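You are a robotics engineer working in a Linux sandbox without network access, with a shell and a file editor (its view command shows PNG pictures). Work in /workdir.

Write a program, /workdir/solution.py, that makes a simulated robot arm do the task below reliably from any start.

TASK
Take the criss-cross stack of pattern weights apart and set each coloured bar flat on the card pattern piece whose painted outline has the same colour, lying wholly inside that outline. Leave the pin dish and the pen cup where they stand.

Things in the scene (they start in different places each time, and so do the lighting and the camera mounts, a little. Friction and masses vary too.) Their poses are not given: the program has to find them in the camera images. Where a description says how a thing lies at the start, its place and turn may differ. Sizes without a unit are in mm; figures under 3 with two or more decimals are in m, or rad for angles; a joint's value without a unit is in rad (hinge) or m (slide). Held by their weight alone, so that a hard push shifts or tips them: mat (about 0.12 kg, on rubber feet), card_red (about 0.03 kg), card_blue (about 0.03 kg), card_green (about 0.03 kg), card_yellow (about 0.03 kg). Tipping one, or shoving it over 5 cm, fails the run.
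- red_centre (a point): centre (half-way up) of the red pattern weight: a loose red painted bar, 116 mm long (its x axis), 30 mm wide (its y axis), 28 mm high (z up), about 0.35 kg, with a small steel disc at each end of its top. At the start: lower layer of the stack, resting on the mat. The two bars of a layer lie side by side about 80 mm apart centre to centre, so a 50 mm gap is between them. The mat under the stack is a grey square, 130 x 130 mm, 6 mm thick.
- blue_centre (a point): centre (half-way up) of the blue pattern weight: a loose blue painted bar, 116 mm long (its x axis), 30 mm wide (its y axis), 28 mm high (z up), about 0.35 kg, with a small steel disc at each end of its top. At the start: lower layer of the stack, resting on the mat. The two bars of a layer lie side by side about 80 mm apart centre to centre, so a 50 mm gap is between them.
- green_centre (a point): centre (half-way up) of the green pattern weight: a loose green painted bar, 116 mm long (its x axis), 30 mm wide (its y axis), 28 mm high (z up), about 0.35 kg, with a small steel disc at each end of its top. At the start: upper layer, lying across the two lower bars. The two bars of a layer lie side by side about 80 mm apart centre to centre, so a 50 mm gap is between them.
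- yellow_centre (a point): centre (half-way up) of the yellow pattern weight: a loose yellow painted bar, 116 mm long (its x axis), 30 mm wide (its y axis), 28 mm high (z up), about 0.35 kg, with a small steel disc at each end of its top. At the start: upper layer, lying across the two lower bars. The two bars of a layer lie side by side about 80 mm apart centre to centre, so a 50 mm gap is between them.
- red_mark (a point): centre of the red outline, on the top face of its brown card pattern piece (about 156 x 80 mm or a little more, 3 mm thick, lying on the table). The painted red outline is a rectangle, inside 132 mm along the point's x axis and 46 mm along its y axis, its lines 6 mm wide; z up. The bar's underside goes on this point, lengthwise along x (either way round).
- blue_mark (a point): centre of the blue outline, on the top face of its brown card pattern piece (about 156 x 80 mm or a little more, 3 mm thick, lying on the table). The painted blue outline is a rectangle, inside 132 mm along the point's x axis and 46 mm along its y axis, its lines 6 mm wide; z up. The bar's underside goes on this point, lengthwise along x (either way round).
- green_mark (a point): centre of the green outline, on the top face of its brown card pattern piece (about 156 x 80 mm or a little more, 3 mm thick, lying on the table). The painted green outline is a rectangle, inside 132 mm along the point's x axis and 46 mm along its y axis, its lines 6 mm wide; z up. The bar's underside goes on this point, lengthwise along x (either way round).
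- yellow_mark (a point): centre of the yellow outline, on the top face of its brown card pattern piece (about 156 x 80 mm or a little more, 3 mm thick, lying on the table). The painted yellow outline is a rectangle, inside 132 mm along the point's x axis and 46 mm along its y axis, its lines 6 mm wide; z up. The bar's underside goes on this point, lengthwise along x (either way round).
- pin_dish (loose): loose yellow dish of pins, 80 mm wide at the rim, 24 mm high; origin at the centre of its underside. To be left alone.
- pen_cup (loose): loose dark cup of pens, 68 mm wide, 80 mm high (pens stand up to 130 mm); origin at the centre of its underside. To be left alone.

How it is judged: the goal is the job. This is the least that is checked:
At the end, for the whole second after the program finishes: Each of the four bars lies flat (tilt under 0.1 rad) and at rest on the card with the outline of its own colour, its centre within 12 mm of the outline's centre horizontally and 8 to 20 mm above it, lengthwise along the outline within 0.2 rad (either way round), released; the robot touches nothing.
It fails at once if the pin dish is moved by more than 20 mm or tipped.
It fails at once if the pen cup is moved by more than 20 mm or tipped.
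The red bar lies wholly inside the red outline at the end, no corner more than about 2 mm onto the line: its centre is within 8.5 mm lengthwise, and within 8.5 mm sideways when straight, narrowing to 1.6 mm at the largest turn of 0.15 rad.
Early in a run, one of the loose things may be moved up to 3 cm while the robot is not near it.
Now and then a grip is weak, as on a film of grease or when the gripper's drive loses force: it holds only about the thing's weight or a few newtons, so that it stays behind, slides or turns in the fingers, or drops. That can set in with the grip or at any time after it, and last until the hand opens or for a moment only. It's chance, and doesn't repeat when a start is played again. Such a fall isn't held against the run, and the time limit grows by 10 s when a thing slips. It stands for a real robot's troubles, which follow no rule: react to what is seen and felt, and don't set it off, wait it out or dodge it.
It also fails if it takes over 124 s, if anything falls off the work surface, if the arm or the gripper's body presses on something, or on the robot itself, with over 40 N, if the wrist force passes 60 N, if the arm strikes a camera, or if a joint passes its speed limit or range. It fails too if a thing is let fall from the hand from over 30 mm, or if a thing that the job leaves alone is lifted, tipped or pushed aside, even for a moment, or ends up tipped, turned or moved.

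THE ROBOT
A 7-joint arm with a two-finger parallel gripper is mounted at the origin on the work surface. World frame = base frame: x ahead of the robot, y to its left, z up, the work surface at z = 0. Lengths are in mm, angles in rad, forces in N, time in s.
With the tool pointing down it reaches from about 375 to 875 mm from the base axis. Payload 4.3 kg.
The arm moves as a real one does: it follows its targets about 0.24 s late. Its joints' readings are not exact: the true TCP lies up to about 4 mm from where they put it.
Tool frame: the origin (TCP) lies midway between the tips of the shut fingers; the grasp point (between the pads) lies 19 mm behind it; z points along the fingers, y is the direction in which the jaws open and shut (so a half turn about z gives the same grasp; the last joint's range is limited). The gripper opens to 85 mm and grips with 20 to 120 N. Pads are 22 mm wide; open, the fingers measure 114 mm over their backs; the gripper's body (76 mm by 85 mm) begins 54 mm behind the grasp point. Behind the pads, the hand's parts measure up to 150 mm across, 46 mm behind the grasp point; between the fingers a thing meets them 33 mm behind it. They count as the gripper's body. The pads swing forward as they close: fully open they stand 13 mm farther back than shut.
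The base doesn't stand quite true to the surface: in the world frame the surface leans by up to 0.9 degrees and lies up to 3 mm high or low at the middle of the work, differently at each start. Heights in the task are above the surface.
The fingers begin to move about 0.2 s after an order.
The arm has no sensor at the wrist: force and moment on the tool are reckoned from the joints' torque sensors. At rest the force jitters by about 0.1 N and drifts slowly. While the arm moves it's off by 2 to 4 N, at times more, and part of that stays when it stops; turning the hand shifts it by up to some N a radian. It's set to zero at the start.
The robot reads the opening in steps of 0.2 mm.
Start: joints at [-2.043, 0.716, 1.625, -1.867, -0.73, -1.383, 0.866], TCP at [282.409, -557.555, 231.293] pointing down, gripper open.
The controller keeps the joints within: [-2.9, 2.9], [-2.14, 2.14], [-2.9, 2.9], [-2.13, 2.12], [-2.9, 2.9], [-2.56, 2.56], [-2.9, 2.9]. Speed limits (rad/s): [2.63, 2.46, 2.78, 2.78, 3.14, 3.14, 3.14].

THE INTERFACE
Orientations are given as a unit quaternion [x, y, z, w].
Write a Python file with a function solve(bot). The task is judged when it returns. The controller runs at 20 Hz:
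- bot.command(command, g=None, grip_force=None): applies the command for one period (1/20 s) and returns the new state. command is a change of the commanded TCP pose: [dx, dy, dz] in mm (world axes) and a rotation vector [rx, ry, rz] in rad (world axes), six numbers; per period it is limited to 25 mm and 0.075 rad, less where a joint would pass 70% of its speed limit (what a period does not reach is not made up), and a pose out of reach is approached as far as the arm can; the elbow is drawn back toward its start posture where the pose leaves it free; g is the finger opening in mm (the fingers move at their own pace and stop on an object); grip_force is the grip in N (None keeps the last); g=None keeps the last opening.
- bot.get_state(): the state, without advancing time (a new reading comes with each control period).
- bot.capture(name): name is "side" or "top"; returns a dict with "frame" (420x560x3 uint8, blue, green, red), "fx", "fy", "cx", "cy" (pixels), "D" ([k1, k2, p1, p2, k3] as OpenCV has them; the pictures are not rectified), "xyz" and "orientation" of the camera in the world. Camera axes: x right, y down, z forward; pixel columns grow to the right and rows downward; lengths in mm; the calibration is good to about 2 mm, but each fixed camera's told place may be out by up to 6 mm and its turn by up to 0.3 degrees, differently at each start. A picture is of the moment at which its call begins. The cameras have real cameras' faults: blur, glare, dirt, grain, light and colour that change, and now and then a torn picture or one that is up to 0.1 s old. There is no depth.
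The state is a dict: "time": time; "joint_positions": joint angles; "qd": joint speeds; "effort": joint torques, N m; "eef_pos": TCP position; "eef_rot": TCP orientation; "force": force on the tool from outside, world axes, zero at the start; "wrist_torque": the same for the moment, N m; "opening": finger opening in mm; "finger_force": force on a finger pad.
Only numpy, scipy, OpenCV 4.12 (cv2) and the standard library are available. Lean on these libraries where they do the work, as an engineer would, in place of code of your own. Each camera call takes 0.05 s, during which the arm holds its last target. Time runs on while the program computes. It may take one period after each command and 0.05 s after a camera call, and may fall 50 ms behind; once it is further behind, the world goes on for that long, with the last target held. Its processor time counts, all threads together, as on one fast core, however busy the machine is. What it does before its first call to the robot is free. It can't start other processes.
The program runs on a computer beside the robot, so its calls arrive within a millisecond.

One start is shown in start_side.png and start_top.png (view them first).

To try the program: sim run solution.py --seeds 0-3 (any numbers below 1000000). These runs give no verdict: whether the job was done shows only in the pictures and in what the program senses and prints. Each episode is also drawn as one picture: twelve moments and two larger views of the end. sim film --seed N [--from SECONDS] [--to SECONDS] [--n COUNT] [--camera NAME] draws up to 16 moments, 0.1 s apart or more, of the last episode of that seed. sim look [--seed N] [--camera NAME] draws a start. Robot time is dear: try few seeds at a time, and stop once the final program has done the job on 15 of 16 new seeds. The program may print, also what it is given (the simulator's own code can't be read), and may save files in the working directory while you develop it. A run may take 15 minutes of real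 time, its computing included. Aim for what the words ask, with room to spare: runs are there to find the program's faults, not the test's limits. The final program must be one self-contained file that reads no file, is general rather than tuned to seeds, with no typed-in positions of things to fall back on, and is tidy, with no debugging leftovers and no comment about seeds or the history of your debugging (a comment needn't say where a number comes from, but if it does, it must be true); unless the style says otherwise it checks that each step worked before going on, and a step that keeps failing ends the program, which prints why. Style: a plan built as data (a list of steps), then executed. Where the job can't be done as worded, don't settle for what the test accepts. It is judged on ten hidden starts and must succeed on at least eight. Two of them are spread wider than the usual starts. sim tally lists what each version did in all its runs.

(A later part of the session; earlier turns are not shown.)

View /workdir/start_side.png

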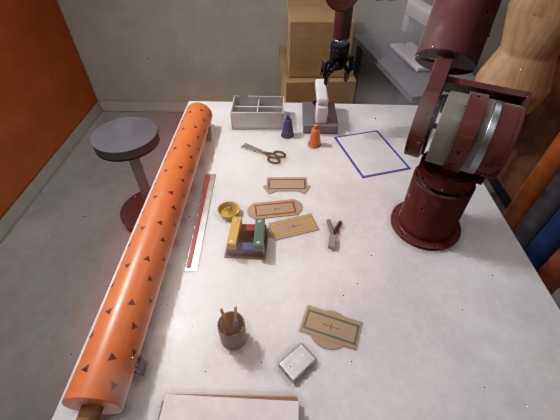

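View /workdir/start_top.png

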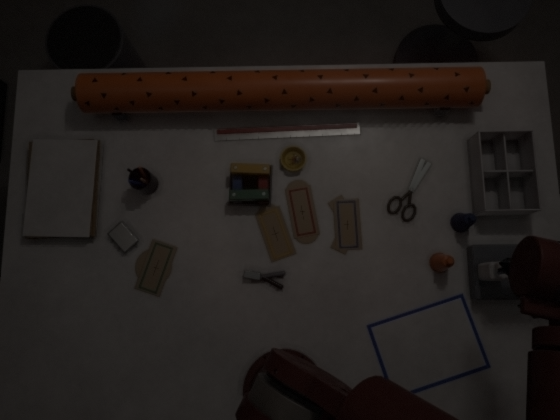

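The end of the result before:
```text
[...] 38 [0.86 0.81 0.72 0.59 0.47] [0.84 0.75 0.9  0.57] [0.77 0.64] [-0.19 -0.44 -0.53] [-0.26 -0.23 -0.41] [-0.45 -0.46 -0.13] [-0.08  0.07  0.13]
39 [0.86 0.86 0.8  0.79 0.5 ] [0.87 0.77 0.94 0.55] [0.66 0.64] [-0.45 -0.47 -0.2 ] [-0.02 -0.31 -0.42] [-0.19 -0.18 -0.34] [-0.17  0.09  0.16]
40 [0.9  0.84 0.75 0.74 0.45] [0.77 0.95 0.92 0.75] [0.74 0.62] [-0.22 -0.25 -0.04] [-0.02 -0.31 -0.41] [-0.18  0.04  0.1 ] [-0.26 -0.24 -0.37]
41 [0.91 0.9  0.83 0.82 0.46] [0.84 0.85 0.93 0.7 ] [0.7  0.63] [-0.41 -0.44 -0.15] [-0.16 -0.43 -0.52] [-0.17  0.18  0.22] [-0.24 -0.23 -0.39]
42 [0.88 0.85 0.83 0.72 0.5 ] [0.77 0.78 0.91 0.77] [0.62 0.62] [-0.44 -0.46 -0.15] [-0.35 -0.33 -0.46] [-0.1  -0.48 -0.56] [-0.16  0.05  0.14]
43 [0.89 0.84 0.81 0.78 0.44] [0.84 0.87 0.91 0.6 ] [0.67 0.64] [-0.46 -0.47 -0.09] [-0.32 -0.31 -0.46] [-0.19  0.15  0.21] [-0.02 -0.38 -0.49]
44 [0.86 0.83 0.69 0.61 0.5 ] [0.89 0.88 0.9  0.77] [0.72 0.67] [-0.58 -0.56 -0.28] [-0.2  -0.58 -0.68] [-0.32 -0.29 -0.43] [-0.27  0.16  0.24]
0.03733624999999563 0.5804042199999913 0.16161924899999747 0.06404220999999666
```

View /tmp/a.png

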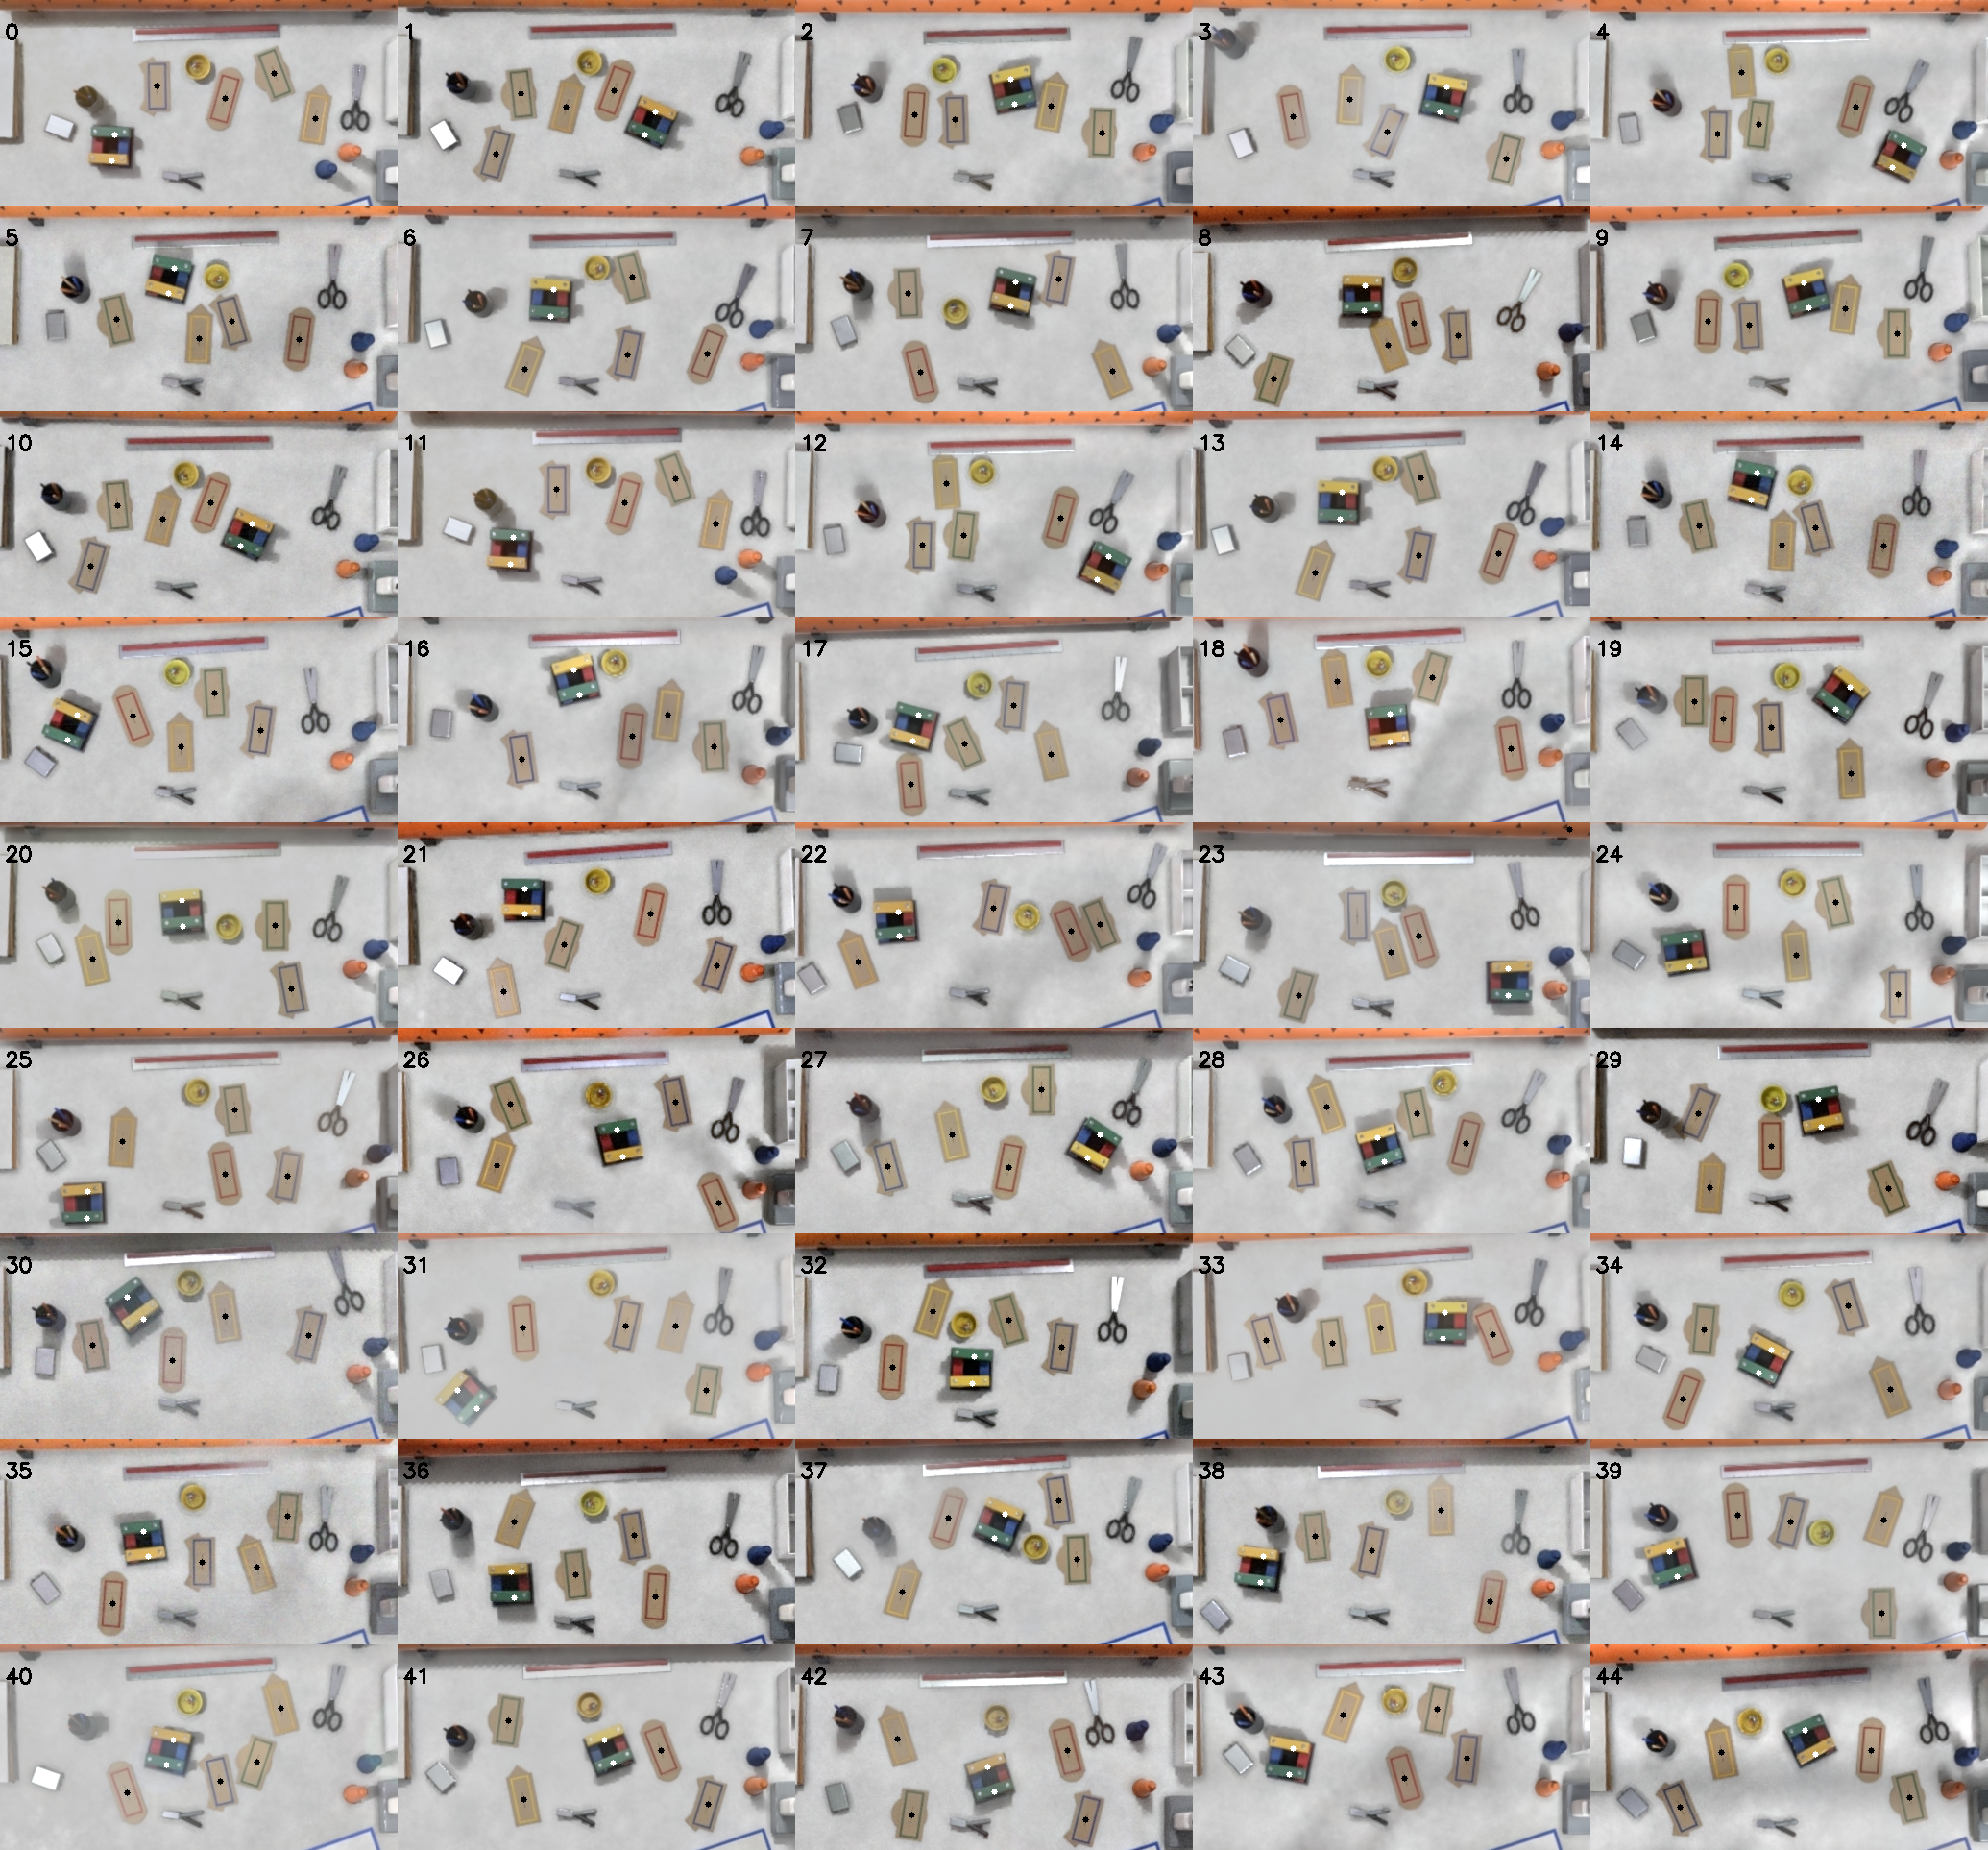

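```bash
cd /workdir; cat dev/vision.py > dev/probe.py; cat >> dev/probe.py <<'E'

import pickle
def solve(bot):
    L=[];st=bot.get_state();cur=np.array([*st['eef_pos'],Rotation.from_quat(st['eef_rot']).as_euler('xyz')[2]])
    def step(t,tag,**k):
        nonlocal cur
        d=t-cur;cur=np.array(t,float);s=bot.command([*d[:3],0,0,d[3]],**k);L.append((tag,cur.copy(),s));return s
    def hold(n,tag,**k):
        for _ in range(n): s=step(cur,tag,**k)
        return s
    def go(t,v,tag,**k):
        a=cur.copy();t=np.array(t,float);n=int(max(np.linalg.norm((t-a)[:3])/v,abs(t-a)[3]/1.2)*20*1.5)+4
        for i in range(1,n+1):
            u=i/n;step(a+(t-a)*u*u*(3-2*u),tag,**k)
    def touch(v,lim,tag):
        f0=hold(1,tag)['force'][2]
        for i in range(100):
            s=step(cur-[0,0,v/20,0],tag)
            if s['force'][2]-f0>lim:break
        step(np.array([*cur[:2],s['eef_pos'][2],cur[3]]),tag+'!');hold(10,tag+'h');return s
    v=View([bot.capture('top') for _ in range(3)])
    p=fit_bar(v,'green',search_bar(v,'green',62)[0],62)[0]
    M=[fit_outline(v,m[0],[]) for m in search_outlines(v,[],4)];o=max(M,key=lambda m:m[1]@[-.3,-.28,-.46]/np.linalg.norm(m[1]))[0]
    home=cur.copy();az=np.arctan2(p[1],p[0]);y=az+half_turn(p[2]-az)
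    go([p[0],p[1],200,y],450,'go',g=0,grip_force=50);hold(10,'s');go([p[0],p[1],76,y],200,'dn');hold(10,'s')
    z=touch(15,5,'probe')['eef_pos'][2]
    go(cur+[0,0,8,0],100,'up');hold(20,'open',g=66);go([p[0],p[1],z-21,y],60,'dn');hold(10,'s');hold(25,'close',g=0)
    go(cur+[0,0,55,0],120,'lift');hold(10,'s');y2=y+half_turn(o[2]-y)
    go([o[0],o[1],cur[2],y2],300,'carry');hold(10,'s');c={n:[bot.capture(n)] for n in('top','side')}
    go([o[0],o[1],z-80+14,y2],120,'dn');hold(10,'s',grip_force=20);touch(15,8,'set');hold(15,'rel',g=55);go(cur+[0,0,190,0],300,'up');go(home,450,'home');hold(10,'s')
    v=View([bot.capture('top') for _ in range(3)]);print(p,o,fit_bar(v,'green',search_bar(v,'green',31)[0],31))
    pickle.dump((L,c),open('data/probe.pk','wb'))
E
sim run dev/probe.py --seeds 1; python3 - <<'E'
import pickle,numpy as np
np.set_printoptions(precision=1,suppress=True,linewidth=200)
L,c=pickle.load(open('/workdir/data/probe.pk','rb'))
for i,(t,cur,s) in enumerate(L):
    if t in('go','home','carry') and i%5 or i%2 and t in ('s','up','dn'): continue
    print(f"{s['time']:.2f} {t:7} z{cur[2]:.1f}",s['eef_pos']-cur[:3],s['force'],s['wrist_torque']*10,round(s['opening'],1),round(s['finger_force'],1),s['joint_positions'] if i%10==0 else '')
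E
```

```text
seed 1: stopped at 6.12 s: the force at the wrist passed 60 N (6.12 s, 0.34 s of it while the program computed)
  peaks (forces smoothed over 0.04 s; joint_speed as a share of its limit): {'wrist_N': 62.66, 'joint_speed': 0.49}
seed 1 drawn, picture: /workdir/pics/film_9_1.png
1 run
Traceback (most recent call last):
  File "<stdin>", line 3, in <module>
FileNotFoundError: [Errno 2] No such file or directory: '/workdir/data/probe.pk'
```

View /workdir/pics/film_9_1.png

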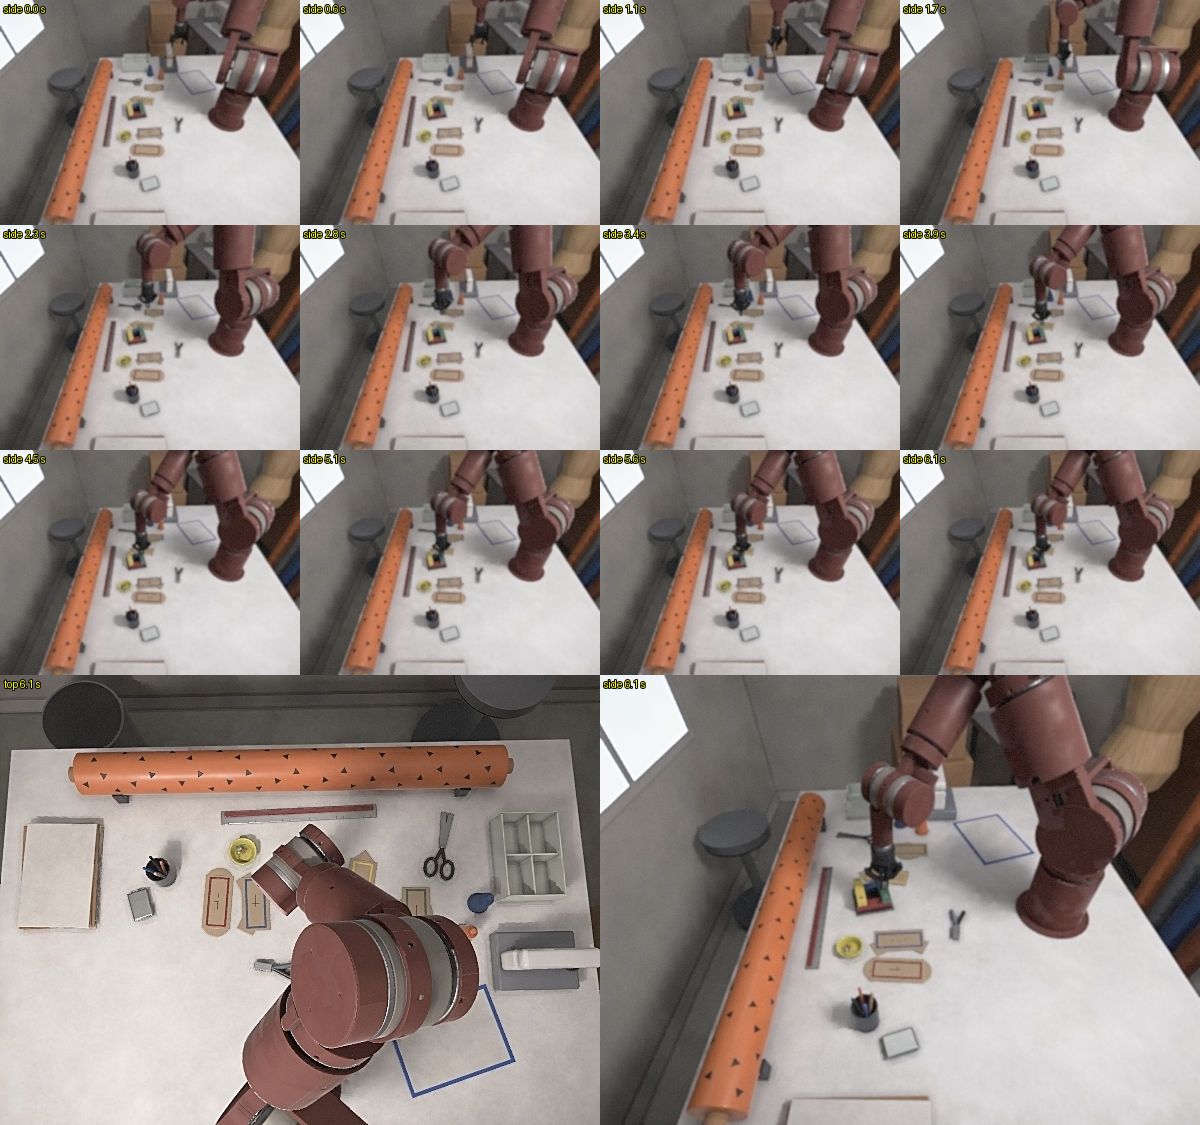

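```bash
cd /workdir; sed -i "s/L.append((tag,cur.copy(),s));return s/pickle.dump((tag,cur.copy(),s),F);F.flush();return s/; s/^    L=\[\];/    F=open('data\/probe.pk','wb');/; s/touch(15,5,'probe')/touch(5,3,'probe')/; s/touch(15,8,'set')/touch(6,6,'set')/; s/pickle.dump((L,c),open('data\/probe.pk','wb'))/pickle.dump(c,open('data\/c.pk','wb'))/; s/p\[1\],76,y/p[1],72,y/; s/z-80+14/z-80+9/" dev/probe.py
sim run dev/probe.py --seeds 1; cat > dev/show.py <<'E'
import pickle,numpy as np
np.set_printoptions(precision=1,suppress=True,linewidth=200)
F=open('/workdir/data/probe.pk','rb');L=[]
try:
    while 1:L.append(pickle.load(F))
except EOFError:pass
for i,(t,cur,s) in enumerate(L):
    if t in('go','home','carry') and i%5 or i%3 and t in ('s','up','dn'): continue
    print(f"{s['time']:.2f} {t:7} z{cur[2]:.1f}",s['eef_pos']-cur[:3],s['force'],s['wrist_torque']*10,round(s['opening'],1),round(s['finger_force'],1),s['joint_positions'] if i%15==0 else '')
E
python3 dev/show.py
```

```text
seed 1: stopped at 17.18 s: the force at the wrist passed 60 N (17.18 s, 0.29 s of it while the program computed)
  peaks (forces smoothed over 0.04 s; joint_speed as a share of its limit): {'wrist_N': 86.48, 'joint_speed': 0.49}
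seed 1 drawn, picture: /workdir/pics/film_10_1.png
1 run
0.49 go      z230.9 [-0.5 -1.   0.3] [ 0.1  1.1 -0. ] [0.3 0.  0.3] 85.3 0.0 [-2.   0.7  1.6 -1.9 -0.7 -1.4  0.9]
0.74 go      z229.1 [-14.9 -27.4   2.8] [-1.8  0.3 -0.4] [ 0.2  0.8 -0.9] 73.2 0.0 
0.99 go      z225.4 [-28.8 -52.    3.7] [0.7 1.5 0.1] [ 0.1 -0.1  1. ] 36.1 0.0 
1.24 go      z220.5 [-38.4 -72.3   5.7] [ 1.1  0.9 -1.9] [ 1.8 -0.   1.3] 0.2 0.0 [-2.   0.6  1.7 -2.  -0.6 -1.3  1.1]
1.49 go      z214.9 [-40.4 -78.2   4.5] [0.4 0.2 0.4] [-0.2 -0.3 -0. ] 0.0 0.0 
1.74 go      z209.4 [-45.3 -84.    6.4] [-1.  -1.3 -0.1] [-0.2  0.3 -0.6] 0.0 0.0 
1.99 go      z204.6 [-39.7 -70.    6. ] [-0.3  0.8  1.4] [-0.7 -0.  -0.4] 0.0 0.0 [-1.3  0.3  1.3 -2.1 -0.4 -1.   1.5]
2.24 go      z201.3 [-29.5 -48.6   3.6] [-0.1  1.4  0.3] [ 0.2 -0.  -0.4] 0.0 0.0 
2.49 go      z200.0 [-13.7 -17.4   1.5] [-1.1  1.7 -0.4] [ 0.9  0.3 -1.1] 0.0 0.0 
2.59 s       z200.0 [-7.8 -5.9  0.8] [-0.4  2.  -1.3] [ 1.8  0.  -0.6] 0.0 0.0 
2.74 s       z200.0 [-3.1 -1.3  0.7] [-1.4  0.7 -1.5] [ 1.5  0.3 -1.3] 0.0 0.0 [-1.   0.4  1.3 -2.  -0.5 -1.   1.9]
2.89 s       z200.0 [-1.2 -1.9  0.7] [-1.9  0.7 -0.1] [ 0.2  0.6 -1.6] 0.0 0.0 
3.04 dn      z199.3 [-0.6 -1.5  1.2] [-1.6  1.   0.3] [-0.   0.4 -1.3] 0.0 0.0 
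3.19 dn      z189.7 [-0.2 -0.9 10.2] [-1.6  0.8  0.2] [ 0.2  0.5 -1.4] 0.0 0.0 
3.34 dn      z171.6 [ 2.2 -1.8 24.4] [-2.2  0.8  0.3] [ 0.3  0.5 -1.9] 0.0 0.0 
3.49 dn      z148.5 [ 3.4 -1.1 33. ] [ 0.8  0.5 -2.1] [ 2.2 -0.3  0.5] 0.0 0.0 [-0.9  0.5  1.2 -2.  -0.5 -1.   1.9]
3.64 dn      z123.5 [-0.  -0.9 35.2] [-0.5 -0.3 -0.1] [-0.1  0.2 -0.3] 0.0 0.0 
3.79 dn      z100.4 [-0.1 -0.6 34.8] [-1.   0.7  0.5] [-0.3  0.3 -0.9] 0.0 0.0 
3.94 dn      z82.3 [-0.3 -0.5 29.3] [0.2 0.4 1.2] [-1.2  0.   0.2] 0.0 0.0 
4.09 dn      z72.7 [-1.1 -0.3 18.4] [ 0.2  0.6 -2. ] [ 1.6 -0.1  0.1] 0.0 0.0 
4.24 s       z72.0 [-1.5  0.2  5.9] [-0.4  0.6 -0.6] [ 0.2  0.2 -0.3] 0.0 0.0 [-0.8  0.6  1.  -2.1 -0.7 -0.8  2. ]
4.39 s       z72.0 [-0.1  0.6  2.3] [-2.6  1.1 -1.3] [ 1.3  0.7 -2.2] 0.0 0.0 
4.54 s       z72.0 [ 0.9 -0.   2. ] [-1.6 -0.2 -1.5] [ 1.1  0.4 -1.4] 0.0 0.0 
4.69 probe   z72.0 [ 0.6 -0.9  1.5] [-1.9  0.2 -0.1] [ 0.1  0.5 -1.5] 0.0 0.0 
4.74 probe   z71.8 [ 0.5 -0.9  1.6] [-1.4  0.6 -0.3] [ 0.4  0.4 -1.2] 0.0 0.0 
4.79 probe   z71.5 [ 0.4 -0.7  1.6] [-1.1  0.9  0.4] [-0.   0.3 -0.9] 0.0 0.0 
4.84 probe   z71.2 [ 0.4 -0.5  1.6] [-0.6  0.6  1.3] [-0.9  0.2 -0.5] 0.0 0.0 
4.89 probe   z71.0 [ 0.3 -0.3  1.6] [-0.7  0.   1.6] [-1.4  0.3 -0.6] 0.0 0.0 
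4.94 probe   z70.8 [ 0.3 -0.2  1.6] [-0.5 -0.2  1.1] [-1.   0.3 -0.5] 0.0 0.0 
4.99 probe   z70.5 [ 0.3 -0.1  1.5] [-0.7 -0.8  0.8] [-0.9  0.3 -0.5] 0.0 0.0 [-0.7  0.6  1.  -2.1 -0.8 -0.8  2. ]
5.04 probe   z70.2 [ 0.2 -0.1  1.5] [-0.5  0.1  1.3] [-1.   0.3 -0.4] 0.0 0.0 
5.09 probe   z70.0 [ 0.2 -0.2  1.5] [-0.8 -0.   1.2] [-1.   0.3 -0.6] 0.0 0.0 
5.14 probe   z69.8 [ 0.2 -0.2  1.5] [0.  0.7 2. ] [-1.3  0.1 -0. ] 0.0 0.0 
5.19 probe   z69.5 [ 0.1 -0.2  1.5] [-0.4  0.7  2.2] [-1.6  0.2 -0.4] 0.0 0.0 
5.24 probe   z69.2 [ 0.2 -0.2  1.5] [-0.4  1.5  1.9] [-1.2  0.2 -0.3] 0.0 0.0 
5.29 probe   z69.0 [ 0.2 -0.2  1.5] [-0.4  1.2  1.9] [-1.1  0.2 -0.4] 0.0 0.0 
5.34 probe   z68.8 [ 0.2 -0.1  1.5] [-0.5  1.4  1.9] [-1.3  0.3 -0.5] 0.0 0.0 
5.39 probe   z68.5 [ 0.2 -0.1  1.5] [-0.4  1.1  2.2] [-1.5  0.2 -0.3] 0.0 0.0 
5.44 probe   z68.2 [ 0.2 -0.1  1.5] [-0.8  0.3  2.4] [-2.   0.3 -0.7] 0.0 0.0 
5.49 probe   z68.0 [ 0.2 -0.1  1.5] [-0.8  0.5  1.9] [-1.5  0.3 -0.7] 0.0 0.0 
5.54 probe   z67.8 [ 0.2 -0.2  1.5] [-0.2  0.7  1.8] [-1.3  0.2 -0.1] 0.0 0.0 
5.59 probe   z67.5 [ 0.2 -0.2  1.5] [-1.2  0.7  1.8] [-1.3  0.5 -1.1] 0.0 0.0 
5.64 probe   z67.2 [ 0.2 -0.2  1.5] [-1.7  0.4  1.6] [-1.3  0.5 -1.5] 0.0 0.0 
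5.69 probe   z67.0 [ 0.2 -0.2  1.5] [-1.6  0.7  1.7] [-1.3  0.5 -1.4] 0.0 0.0 
5.74 probe   z66.8 [ 0.2 -0.2  1.5] [-1.7  0.4  2.2] [-1.7  0.6 -1.4] 0.0 0.0 [-0.7  0.6  1.  -2.1 -0.8 -0.8  2. ]
5.79 probe   z66.5 [ 0.2 -0.2  1.5] [-1.4 -0.1  2. ] [-1.7  0.5 -1.2] 0.0 0.0 
5.84 probe   z66.2 [ 0.2 -0.2  1.5] [-1.4 -0.1  1.7] [-1.5  0.5 -1.1] 0.0 0.0 
5.89 probe   z66.0 [ 0.2 -0.2  1.5] [-1.7  0.2  1.3] [-1.   0.5 -1.4] 0.0 0.0 
5.94 probe   z65.8 [ 0.2 -0.2  1.5] [-2.   0.6  1.5] [-1.1  0.6 -1.6] 0.0 0.0 
5.99 probe   z65.5 [ 0.2 -0.2  1.5] [-3.1  0.4  1.6] [-1.2  0.8 -2.5] 0.0 0.0 
6.04 probe   z65.2 [ 0.2 -0.2  1.5] [-1.9  0.2  1.4] [-1.1  0.6 -1.7] 0.0 0.0 
6.09 probe   z65.0 [ 0.2 -0.2  1.5] [-1.4  0.6  1.3] [-1.   0.5 -1.2] 0.0 0.0 
6.14 probe   z64.8 [ 0.2 -0.2  1.5] [-2.2  0.6  0.6] [-0.4  0.6 -1.8] 0.0 0.0 
6.19 probe   z64.5 [ 0.2 -0.2  1.5] [-2.5  0.5  0.5] [-0.3  0.7 -2.1] 0.0 0.0 
6.24 probe   z64.2 [ 0.2 -0.2  1.5] [-2.6  0.8  1. ] [-0.6  0.8 -2.2] 0.0 0.0 
6.29 probe   z64.0 [ 0.2 -0.2  1.5] [-3.2  1.2  0.4] [-0.   0.9 -2.8] 0.0 0.0 
6.34 probe   z63.8 [ 0.2 -0.2  1.5] [-3.3  1.   0.2] [ 0.   0.9 -2.7] 0.0 0.0 
6.39 probe   z63.5 [ 0.2 -0.2  1.5] [-3.6  0.9  0.8] [-0.4  1.  -3. ] 0.0 0.0 
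6.44 probe   z63.2 [ 0.2 -0.2  1.5] [-2.9  1.3  0.6] [-0.2  0.8 -2.5] 0.0 0.0 
6.49 probe   z63.0 [ 0.2 -0.2  1.5] [-1.6  0.5  0.1] [-0.1  0.5 -1.3] 0.0 0.0 [-0.7  0.6  1.  -2.1 -0.8 -0.8  2. ]
6.54 probe   z62.8 [ 0.2 -0.2  1.5] [-1.2  1.   0.2] [ 0.1  0.4 -1. ] 0.0 0.0 
6.59 probe   z62.5 [ 0.2 -0.2  1.5] [-0.7  1.1  0.2] [ 0.   0.3 -0.6] 0.0 0.0 
6.64 probe   z62.2 [ 0.2 -0.2  1.5] [-0.3  1.4  0.6] [-0.1  0.1 -0.3] 0.0 0.0 
6.69 probe   z62.0 [ 0.2 -0.2  1.5] [-0.8  1.4  1. ] [-0.4  0.3 -0.7] 0.0 0.0 
6.74 probe   z61.8 [ 0.2 -0.2  1.5] [-0.7  1.   0.8] [-0.4  0.3 -0.7] 0.0 0.0 
6.79 probe   z61.5 [ 0.2 -0.2  1.5] [-0.4  1.   0.6] [-0.3  0.2 -0.4] 0.0 0.0 
6.84 probe   z61.2 [ 0.2 -0.2  1.5] [-0.4  1.8  0.3] [ 0.1  0.1 -0.3] 0.0 0.0 
6.89 probe   z61.0 [ 0.2 -0.2  1.5] [-0.3  1.5  0.5] [ 0.   0.1 -0.3] 0.0 0.0 
6.94 probe   z60.8 [ 0.2 -0.2  1.5] [0.6 1.8 0.7] [-0.2 -0.1  0.4] 0.0 0.0 
6.99 probe   z60.5 [ 0.2 -0.2  1.5] [1.1 1.6 1.1] [-0.6 -0.1  0.9] 0.0 0.0 
7.04 probe   z60.2 [ 0.2 -0.2  1.5] [1.1 1.  0.5] [-0.2 -0.3  1. ] 0.0 0.0 
7.09 probe   z60.0 [ 0.2 -0.2  1.5] [0.6 0.5 0.6] [-0.4 -0.1  0.5] 0.0 0.0 
7.14 probe   z59.8 [ 0.2 -0.2  1.5] [-0.1  0.2  1. ] [-0.7  0.2 -0.1] 0.0 0.0 
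7.19 probe   z59.5 [ 0.2 -0.2  1.5] [-0.2  0.2  0.5] [-0.4  0.1 -0.1] 0.0 0.0 
7.24 probe   z59.2 [ 0.2 -0.2  1.5] [-0.5  0.1  0.5] [-0.5  0.2 -0.4] 0.0 0.0 [-0.7  0.6  0.9 -2.1 -0.8 -0.8  2.1]
7.29 probe   z59.0 [ 0.2 -0.2  1.5] [-0.8 -0.1  0.9] [-0.6  0.4 -0.6] 0.0 0.0 
7.34 probe   z58.8 [ 0.2 -0.2  1.5] [-0.8  0.2  1.2] [-1.   0.3 -0.7] 0.0 0.0 
7.39 probe   z58.5 [ 0.2 -0.2  1.5] [-0.9 -0.6  1.1] [-1.1  0.3 -0.8] 0.0 0.0 
7.44 probe   z58.2 [ 0.2 -0.2  1.5] [-1.8 -0.   0.6] [-0.5  0.5 -1.5] 0.0 0.0 
7.49 probe   z58.0 [ 0.2 -0.2  1.5] [-2.8  0.6  5.4] [-0.5  2.4 -1.6] 0.0 2.2 
7.54 probe!  z59.5 [ 0.2 -0.2 -0.2] [-5.9  2.2 21.2] [ 2.8  8.7 -1.7] 0.0 10.1 
7.59 probeh  z59.5 [ 0.2 -0.2 -0.2] [-6.5  2.  27.6] [ 2.4 10.4 -1.5] 0.0 13.2 
7.64 probeh  z59.5 [ 0.2 -0.1 -0.2] [-5.9 -0.6 27.5] [-2.4  9.7 -1.2] 0.0 13.2 
7.69 probeh  z59.5 [ 0.2 -0.1 -0.2] [-5.9 -0.5 27.5] [-2.3  9.7 -1.2] 0.0 13.2 
7.74 probeh  z59.5 [ 0.2 -0.1 -0.2] [-5.8 -0.5 27.7] [-2.2  9.7 -1.1] 0.0 13.2 
7.79 probeh  z59.5 [ 0.2 -0.1 -0.2] [-5.8 -0.5 27.6] [-2.3  9.7 -1.1] 0.0 13.2 
7.84 probeh  z59.5 [ 0.2 -0.1 -0.2] [-5.8 -0.4 27.6] [-2.3  9.7 -1.1] 0.0 13.2 
7.89 probeh  z59.5 [ 0.2 -0.1 -0.2] [-5.8 -0.6 27.6] [-2.3  9.8 -1.1] 0.0 13.2 
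7.94 probeh  z59.5 [ 0.2 -0.1 -0.2] [-5.8 -0.5 27.7] [-2.3  9.8 -1.1] 0.0 13.2 
7.99 probeh  z59.5 [ 0.2 -0.1 -0.2] [-5.7 -0.5 27.8] [-2.3  9.7 -1.1] 0.0 13.2 [-0.7  0.7  0.9 -2.1 -0.8 -0.8  2.1]
8.04 probeh  z59.5 [ 0.2 -0.1 -0.2] [-5.8 -0.6 27.7] [-2.4  9.8 -1.1] 0.0 13.2 
8.14 up      z61.6 [ 0.2 -0.1 -2.3] [-5.7 -0.5 27.8] [-2.5  9.7 -1. ] 0.0 13.2 
8.29 up      z66.9 [ 0.2 -0.2 -7.6] [-4.9 -0.5 17.5] [-1.4  7.9 -1.2] 0.0 7.8 
8.39 open    z67.5 [-0.1  0.8 -7.2] [-1.4  0.1  0.4] [-0.4  0.4 -1.3] 0.0 0.0 
8.44 open    z67.5 [-0.4  1.7 -6.2] [-1.   0.7 -1.2] [ 1.2  0.2 -0.9] 0.0 0.0 
8.49 open    z67.5 [-0.8  2.2 -4.8] [-0.6 -0.   0.9] [-0.8  0.3 -0.4] 0.0 0.0 
8.54 open    z67.5 [-1.1  2.2 -3.4] [-1.   0.3 -0. ] [ 0.2  0.3 -0.7] 0.0 0.0 
8.59 open    z67.5 [-0.9  2.1 -2.2] [-0.8  0.5  0.3] [ 0.1  0.3 -0.8] 5.8 0.0 
8.64 open    z67.5 [-0.7  1.7 -1.3] [-1.6  0.7  0.1] [ 0.3  0.4 -1.5] 13.2 0.0 
8.69 open    z67.5 [-0.8  1.1 -0.8] [-1.4  0.4  0.1] [ 0.2  0.4 -1.2] 20.8 0.0 
8.74 open    z67.5 [-1.   0.5 -0.6] [-0.4  0.7 -0.1] [ 0.4  0.1 -0.3] 28.2 0.0 [-0.7  0.6  1.  -2.1 -0.8 -0.8  2. ]
8.79 open    z67.5 [-1.3  0.1 -0.6] [-0.8  1.9  0. ] [ 0.5  0.2 -0.7] 35.8 0.0 
8.84 open    z67.5 [-1.6 -0.1 -0.6] [-1.1  0.9  0.7] [-0.4  0.4 -0.9] 43.2 0.0 
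8.89 open    z67.5 [-1.7 -0.3 -0.6] [-1.3  1.2  1.1] [-0.5  0.4 -1.1] 50.6 0.0 
8.94 open    z67.5 [-1.8 -0.3 -0.6] [-1.5  0.9  0.5] [-0.1  0.5 -1.3] 58.0 0.0 
8.99 open    z67.5 [-1.5 -0.3 -0.5] [-1.3  1.5  0.2] [ 0.3  0.4 -1.1] 65.0 0.0 
9.04 open    z67.5 [-1.  -0.2 -0.3] [-0.7  0.7 -0.7] [ 0.8  0.2 -0.6] 65.9 0.0 
9.09 open    z67.5 [-0.5 -0.  -0.1] [ 0.1 -0.2 -0.2] [ 0.1 -0.   0. ] 66.1 0.0 
9.14 open    z67.5 [-0.1  0.   0.1] [-0.6 -0.7  0.8] [-0.8  0.2 -0.6] 66.1 0.0 
9.19 open    z67.5 [0.  0.1 0.2] [-0.4 -0.7  1. ] [-1.1  0.1 -0.4] 66.1 0.0 
9.24 open    z67.5 [0.  0.1 0.2] [-0.4 -0.5  1. ] [-1.   0.1 -0.2] 66.1 0.0 
9.29 open    z67.5 [0.  0.  0.2] [-0.7 -0.1  0.9] [-0.7  0.3 -0.5] 66.1 0.0 
9.34 open    z67.5 [0.  0.  0.2] [-0.7 -0.2  1. ] [-0.9  0.2 -0.5] 66.1 0.0 
9.49 dn      z65.4 [0.  0.  2.3] [-0.7 -0.2  0.9] [-0.8  0.3 -0.5] 66.1 0.0 [-0.7  0.6  1.  -2.1 -0.8 -0.8  2. ]
9.64 dn      z60.0 [-0.  -0.   7.7] [-0.5 -0.2  0.9] [-0.6  0.2 -0.5] 66.1 0.0 
9.79 dn      z53.0 [ 0.  -2.5 12.1] [-2.8 -0.5  0.5] [-0.3  0.8 -2.4] 66.1 0.0 
9.94 dn      z46.0 [ 0.5 -2.5 11.6] [-1.5 -0.6 -0.4] [ 0.2  0.5 -1.2] 66.1 0.0 
10.09 dn      z40.7 [ 0.6 -0.4  9.2] [0.1 0.1 0.2] [-0.2  0.1  0.1] 66.1 0.0 
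10.24 dn      z38.5 [1.1 0.1 5.6] [-0.4 -0.  -0.7] [ 0.6  0.1 -0.4] 66.1 0.0 [-0.7  0.7  0.9 -2.1 -0.8 -0.7  2.1]
10.39 s       z38.5 [ 1.3 -0.2  2.4] [-0.3 -0.1  0.6] [-0.7  0.2 -0.3] 66.1 0.0 
10.54 s       z38.5 [ 1.7 -0.2  1.6] [0.  1.4 0.9] [-0.4  0.1 -0.1] 66.1 0.0 
10.69 s       z38.5 [ 1.9 -0.4  1.5] [0.3 1.  0.5] [-0.1  0.1  0.3] 66.1 0.0 
10.79 close   z38.5 [ 1.4 -0.4  1.1] [0.8 0.4 1.3] [-0.9 -0.1  0.7] 66.1 0.0 
10.84 close   z38.5 [ 0.9 -0.4  0.9] [1.4 1.1 0.7] [-0.4 -0.3  1.2] 66.1 0.0 
10.89 close   z38.5 [ 0.6 -0.3  0.7] [1.8 1.1 0.7] [-0.4 -0.4  1.6] 66.1 0.0 
10.94 close   z38.5 [ 0.3 -0.3  0.6] [ 1.1  0.8 -0.2] [ 0.4 -0.1  1. ] 66.1 0.0 
10.99 close   z38.5 [ 0.2 -0.2  0.5] [ 1.3  1.1 -0.1] [ 0.2 -0.2  1. ] 60.3 0.0 [-0.7  0.7  0.9 -2.1 -0.8 -0.7  2.1]
11.04 close   z38.5 [ 0.2 -0.2  0.5] [ 1.3  1.2 -0.2] [ 0.4 -0.3  1. ] 52.9 0.0 
11.09 close   z38.5 [ 0.2 -0.1  0.4] [ 1.3  1.2 -0.2] [ 0.5 -0.2  1.1] 45.5 0.0 
11.14 close   z38.5 [ 0.2 -0.1  0.4] [ 1.4  1.2 -0.4] [ 0.5 -0.3  1.1] 37.9 0.0 
11.19 close   z38.5 [ 0.3 -0.1  0.4] [1.9 1.8 2.7] [-1.4  2.4  1.4] 30.2 2.4 
11.24 close   z38.5 [ 0.4 -0.1  0.5] [-2.6  1.8 27.6] [2.5 7.1 0.9] 29.1 48.3 
11.29 close   z38.5 [ 0.4 -0.1  0.5] [-3.4  1.4 27.3] [2.  9.1 0.9] 29.1 48.1 
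11.34 close   z38.5 [ 0.4 -0.1  0.5] [-3.5  1.5 27.3] [2.  9.  0.9] 29.1 48.1 
11.39 close   z38.5 [ 0.4 -0.1  0.4] [-0.6 -1.1  5.8] [-2.1  2.6 -0.3] 28.9 51.5 
11.44 close   z38.5 [ 0.4 -0.1  0.5] [0.4 0.1 4.7] [0.  1.2 0.1] 28.9 51.3 
11.49 close   z38.5 [ 0.4 -0.1  0.4] [ 0.8 -0.1 -0.5] [0.1 0.4 0.5] 29.3 31.1 
11.54 close   z38.5 [ 0.3 -0.1  0.4] [ 0.5 -0.  -1. ] [-0.1  0.8  0.5] 29.6 25.5 
11.59 close   z38.5 [ 0.3 -0.1  0.4] [ 0.6 -0.2 -1.1] [-0.   0.8  0.5] 29.6 24.7 
11.64 close   z38.5 [ 0.3 -0.1  0.4] [ 0.6 -0.1 -1.1] [-0.1  0.9  0.5] 29.6 24.6 
11.69 close   z38.5 [ 0.3 -0.1  0.4] [ 0.5 -0.2 -1.1] [-0.1  0.9  0.4] 29.6 24.6 
11.74 close   z38.5 [ 0.3 -0.1  0.4] [ 0.6 -0.2 -1.1] [0.1 0.8 0.5] 29.6 24.6 [-0.7  0.7  0.9 -2.1 -0.8 -0.7  2.1]
11.79 close   z38.5 [ 0.3 -0.1  0.4] [ 0.5 -0.2 -1.2] [-0.   0.9  0.4] 29.6 24.6 
11.84 close   z38.5 [ 0.3 -0.1  0.4] [ 0.5 -0.4 -1.1] [-0.1  0.9  0.4] 29.6 24.6 
11.89 close   z38.5 [ 0.3 -0.1  0.4] [ 0.6 -0.3 -1.2] [-0.   0.9  0.5] 29.6 24.6 
11.94 close   z38.5 [ 0.3 -0.1  0.4] [ 0.6 -0.3 -1.2] [-0.   0.9  0.5] 29.6 24.6 
11.99 close   z38.5 [ 0.3 -0.1  0.4] [ 0.7 -0.4 -1.1] [-0.1  0.8  0.5] 29.6 24.6 
12.04 lift    z39.1 [ 0.3 -0.1 -0.1] [ 0.7 -0.4 -1.2] [-0.1  0.8  0.4] 29.6 24.6 
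12.09 lift    z40.6 [ 0.3 -0.1 -1.7] [ 0.6 -0.4 -1.1] [-0.2  0.8  0.5] 29.6 24.6 
12.14 lift    z43.1 [ 0.3 -0.1 -4.1] [ 0.5 -0.4 -1.2] [-0.1  0.8  0.5] 29.6 24.6 
12.19 lift    z46.2 [ 0.3 -0.1 -7.3] [ 0.6 -0.3 -1.1] [-0.   0.9  0.6] 29.6 24.6 
12.24 lift    z50.0 [  0.3  -0.1 -11. ] [ 0.8 -0.6 -1.9] [-0.5  0.4  0.5] 29.6 24.5 
12.29 lift    z54.2 [  0.2   0.4 -14.8] [ 0.4 -1.  -0.9] [-2.4 -0.   0. ] 29.6 24.1 
12.34 lift    z58.8 [ -0.4   1.3 -18. ] [ 1.1 -0.6 -2.4] [-0.7 -0.9  0.6] 29.6 23.1 
12.39 lift    z63.6 [ -1.5   1.9 -20.2] [-0.1 -0.6 -2.9] [ 0.1 -0.4 -0.3] 29.6 21.2 
12.44 lift    z68.5 [ -2.2   2.3 -21.4] [-1.3 -0.4 -0.6] [-1.2 -0.  -1.2] 29.6 18.7 
12.49 lift    z73.2 [ -2.4   2.5 -21.8] [-0.1  1.3 -1.8] [ 0.9 -0.8 -0.4] 29.6 15.4 [-0.7  0.7  0.9 -2.1 -0.8 -0.8  2. ]
12.54 lift    z77.8 [ -2.5   2.3 -21.5] [ 0.   0.5 -2.3] [ 1.2 -1.  -0.4] 29.1 18.1 
12.59 lift    z82.1 [ -2.6   1.8 -20.8] [0.6 1.8 0.2] [ 0.7 -0.5 -0.4] 24.2 0.0 
12.64 lift    z85.8 [ -2.5   1.  -19.6] [-1.2  1.9  0.5] [ 0.2  0.4 -1. ] 16.1 0.0 
12.69 lift    z89.0 [ -1.8   0.2 -17.8] [-1.   0.5 -1.3] [ 1.3  0.3 -0.7] 8.1 0.0 
12.74 lift    z91.4 [ -0.8  -0.5 -15.5] [-1.1  0.5  0.6] [-0.2  0.3 -0.9] 0.9 0.0 
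12.79 lift    z93.0 [  0.1  -0.8 -12.8] [-1.2 -0.2 -1.2] [ 1.2  0.2 -1.1] 0.0 0.0 
12.84 lift    z93.5 [ 0.7 -0.9 -9.6] [0.9 0.3 0. ] [ 0.3 -0.3  0.6] 0.0 0.0 
12.94 s       z93.5 [ 0.9 -0.7 -4.3] [-0.4  1.2 -0. ] [ 0.6  0.2 -0.4] 0.0 0.0 
13.09 s       z93.5 [ 0.1 -0.4 -1.3] [-0.   0.4 -0.1] [ 0.1  0.1 -0.1] 0.0 0.0 
13.24 s       z93.5 [-0.4 -0.2 -1. ] [-0.8 -0.1  0.1] [-0.1  0.3 -0.7] 0.0 0.0 [-0.7  0.6  1.  -2.1 -0.7 -0.8  2. ]
13.49 carry   z93.5 [ 1.8  5.3 -0. ] [-0.1  1.   1.3] [-0.8  0.1 -0.1] 0.0 0.0 
13.74 carry   z93.5 [10.7 24.3  1.7] [-0.1  1.5  0.1] [ 0.5  0.1 -0.3] 0.0 0.0 
13.99 carry   z93.5 [18.6 42.7  3.1] [ 2.8  0.1 -0.1] [ 0.3 -0.6  2. ] 0.0 0.0 [-0.8  0.6  1.  -2.1 -0.7 -0.8  1.7]
14.24 carry   z93.5 [21.2 50.1  3. ] [2.1 1.8 0.1] [ 0.5 -0.5  2.1] 0.0 0.0 
14.49 carry   z93.5 [21.4 49.4  3.8] [2.5 4.6 0.7] [ 0.7 -0.9  3.8] 0.0 0.0 
14.74 carry   z93.5 [16.5 43.3  3.1] [ 3.3  4.6 -0.8] [ 1.6 -0.2  4.9] 0.0 0.0 [-1.1  0.6  1.  -2.1 -0.7 -0.8  0.7]
14.99 carry   z93.5 [ 8.7 28.6  1.7] [ 3.5  4.2 -0.2] [ 1.1 -0.6  4.7] 0.0 0.0 
15.19 s       z93.5 [ 2.9 10.7  1.7] [ 3.8  6.4 -0.8] [ 1.6 -0.3  6.6] 0.0 0.0 
15.34 s       z93.5 [0.2 3.  1.6] [ 3.3  5.4 -0.4] [ 1.4 -0.6  5.4] 0.0 0.0 
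15.49 s       z93.5 [0.1 0.9 1.2] [3.3 5.6 0.2] [ 1.3 -1.   5.4] 0.0 0.0 [-1.3  0.6  1.1 -2.1 -0.8 -0.9  0.2]
15.64 s       z93.5 [0.5 1.1 0.8] [ 2.   5.4 -1.3] [1.8 0.4 4.7] 0.0 0.0 
15.89 dn      z90.6 [0.3 0.2 3.3] [ 0.6  6.4 -1.4] [2.  1.  5.2] 0.0 0.0 
16.04 dn      z82.6 [ 0.6 -0.4 10.4] [0.2 6.  0.5] [ 1.5 -0.4  4.5] 0.0 0.0 
16.19 dn      z70.9 [ 0.4 -3.  17. ] [1.3 6.3 0.6] [ 1.4 -0.6  5.4] 0.0 0.0 
16.34 dn      z56.6 [ 1.5 -4.  21.1] [3.1 4.4 1.1] [ 0.8 -1.4  4.5] 0.0 0.0 [-1.3  0.7  1.1 -2.1 -0.8 -0.9  0.3]
16.49 dn      z41.0 [ 1.  -1.4 22.8] [2.8 7.  0.4] [ 1.8 -0.9  6.2] 0.0 0.0 
16.64 dn      z25.5 [ 0.4 -0.1 23.2] [2.1 7.2 0.6] [ 1.6 -0.9  6.2] 0.0 0.0 
16.79 dn      z11.2 [ 0.4 -0.5 22.3] [ 2.8  5.  -0.1] [ 1.3 -0.6  4.7] 0.0 0.0 
16.94 dn      z-0.5 [ 0.2 -0.4 19.5] [2.3 6.5 0.3] [ 1.6 -0.9  5.6] 0.0 0.0 
17.09 dn      z-8.5 [ 0.1 -0.1 14.7] [ 2.4  6.1 -0.7] [ 1.7 -0.2  5.6] 0.0 0.0 [-1.2  0.8  0.9 -2.1 -1.  -0.8  0.4]
```

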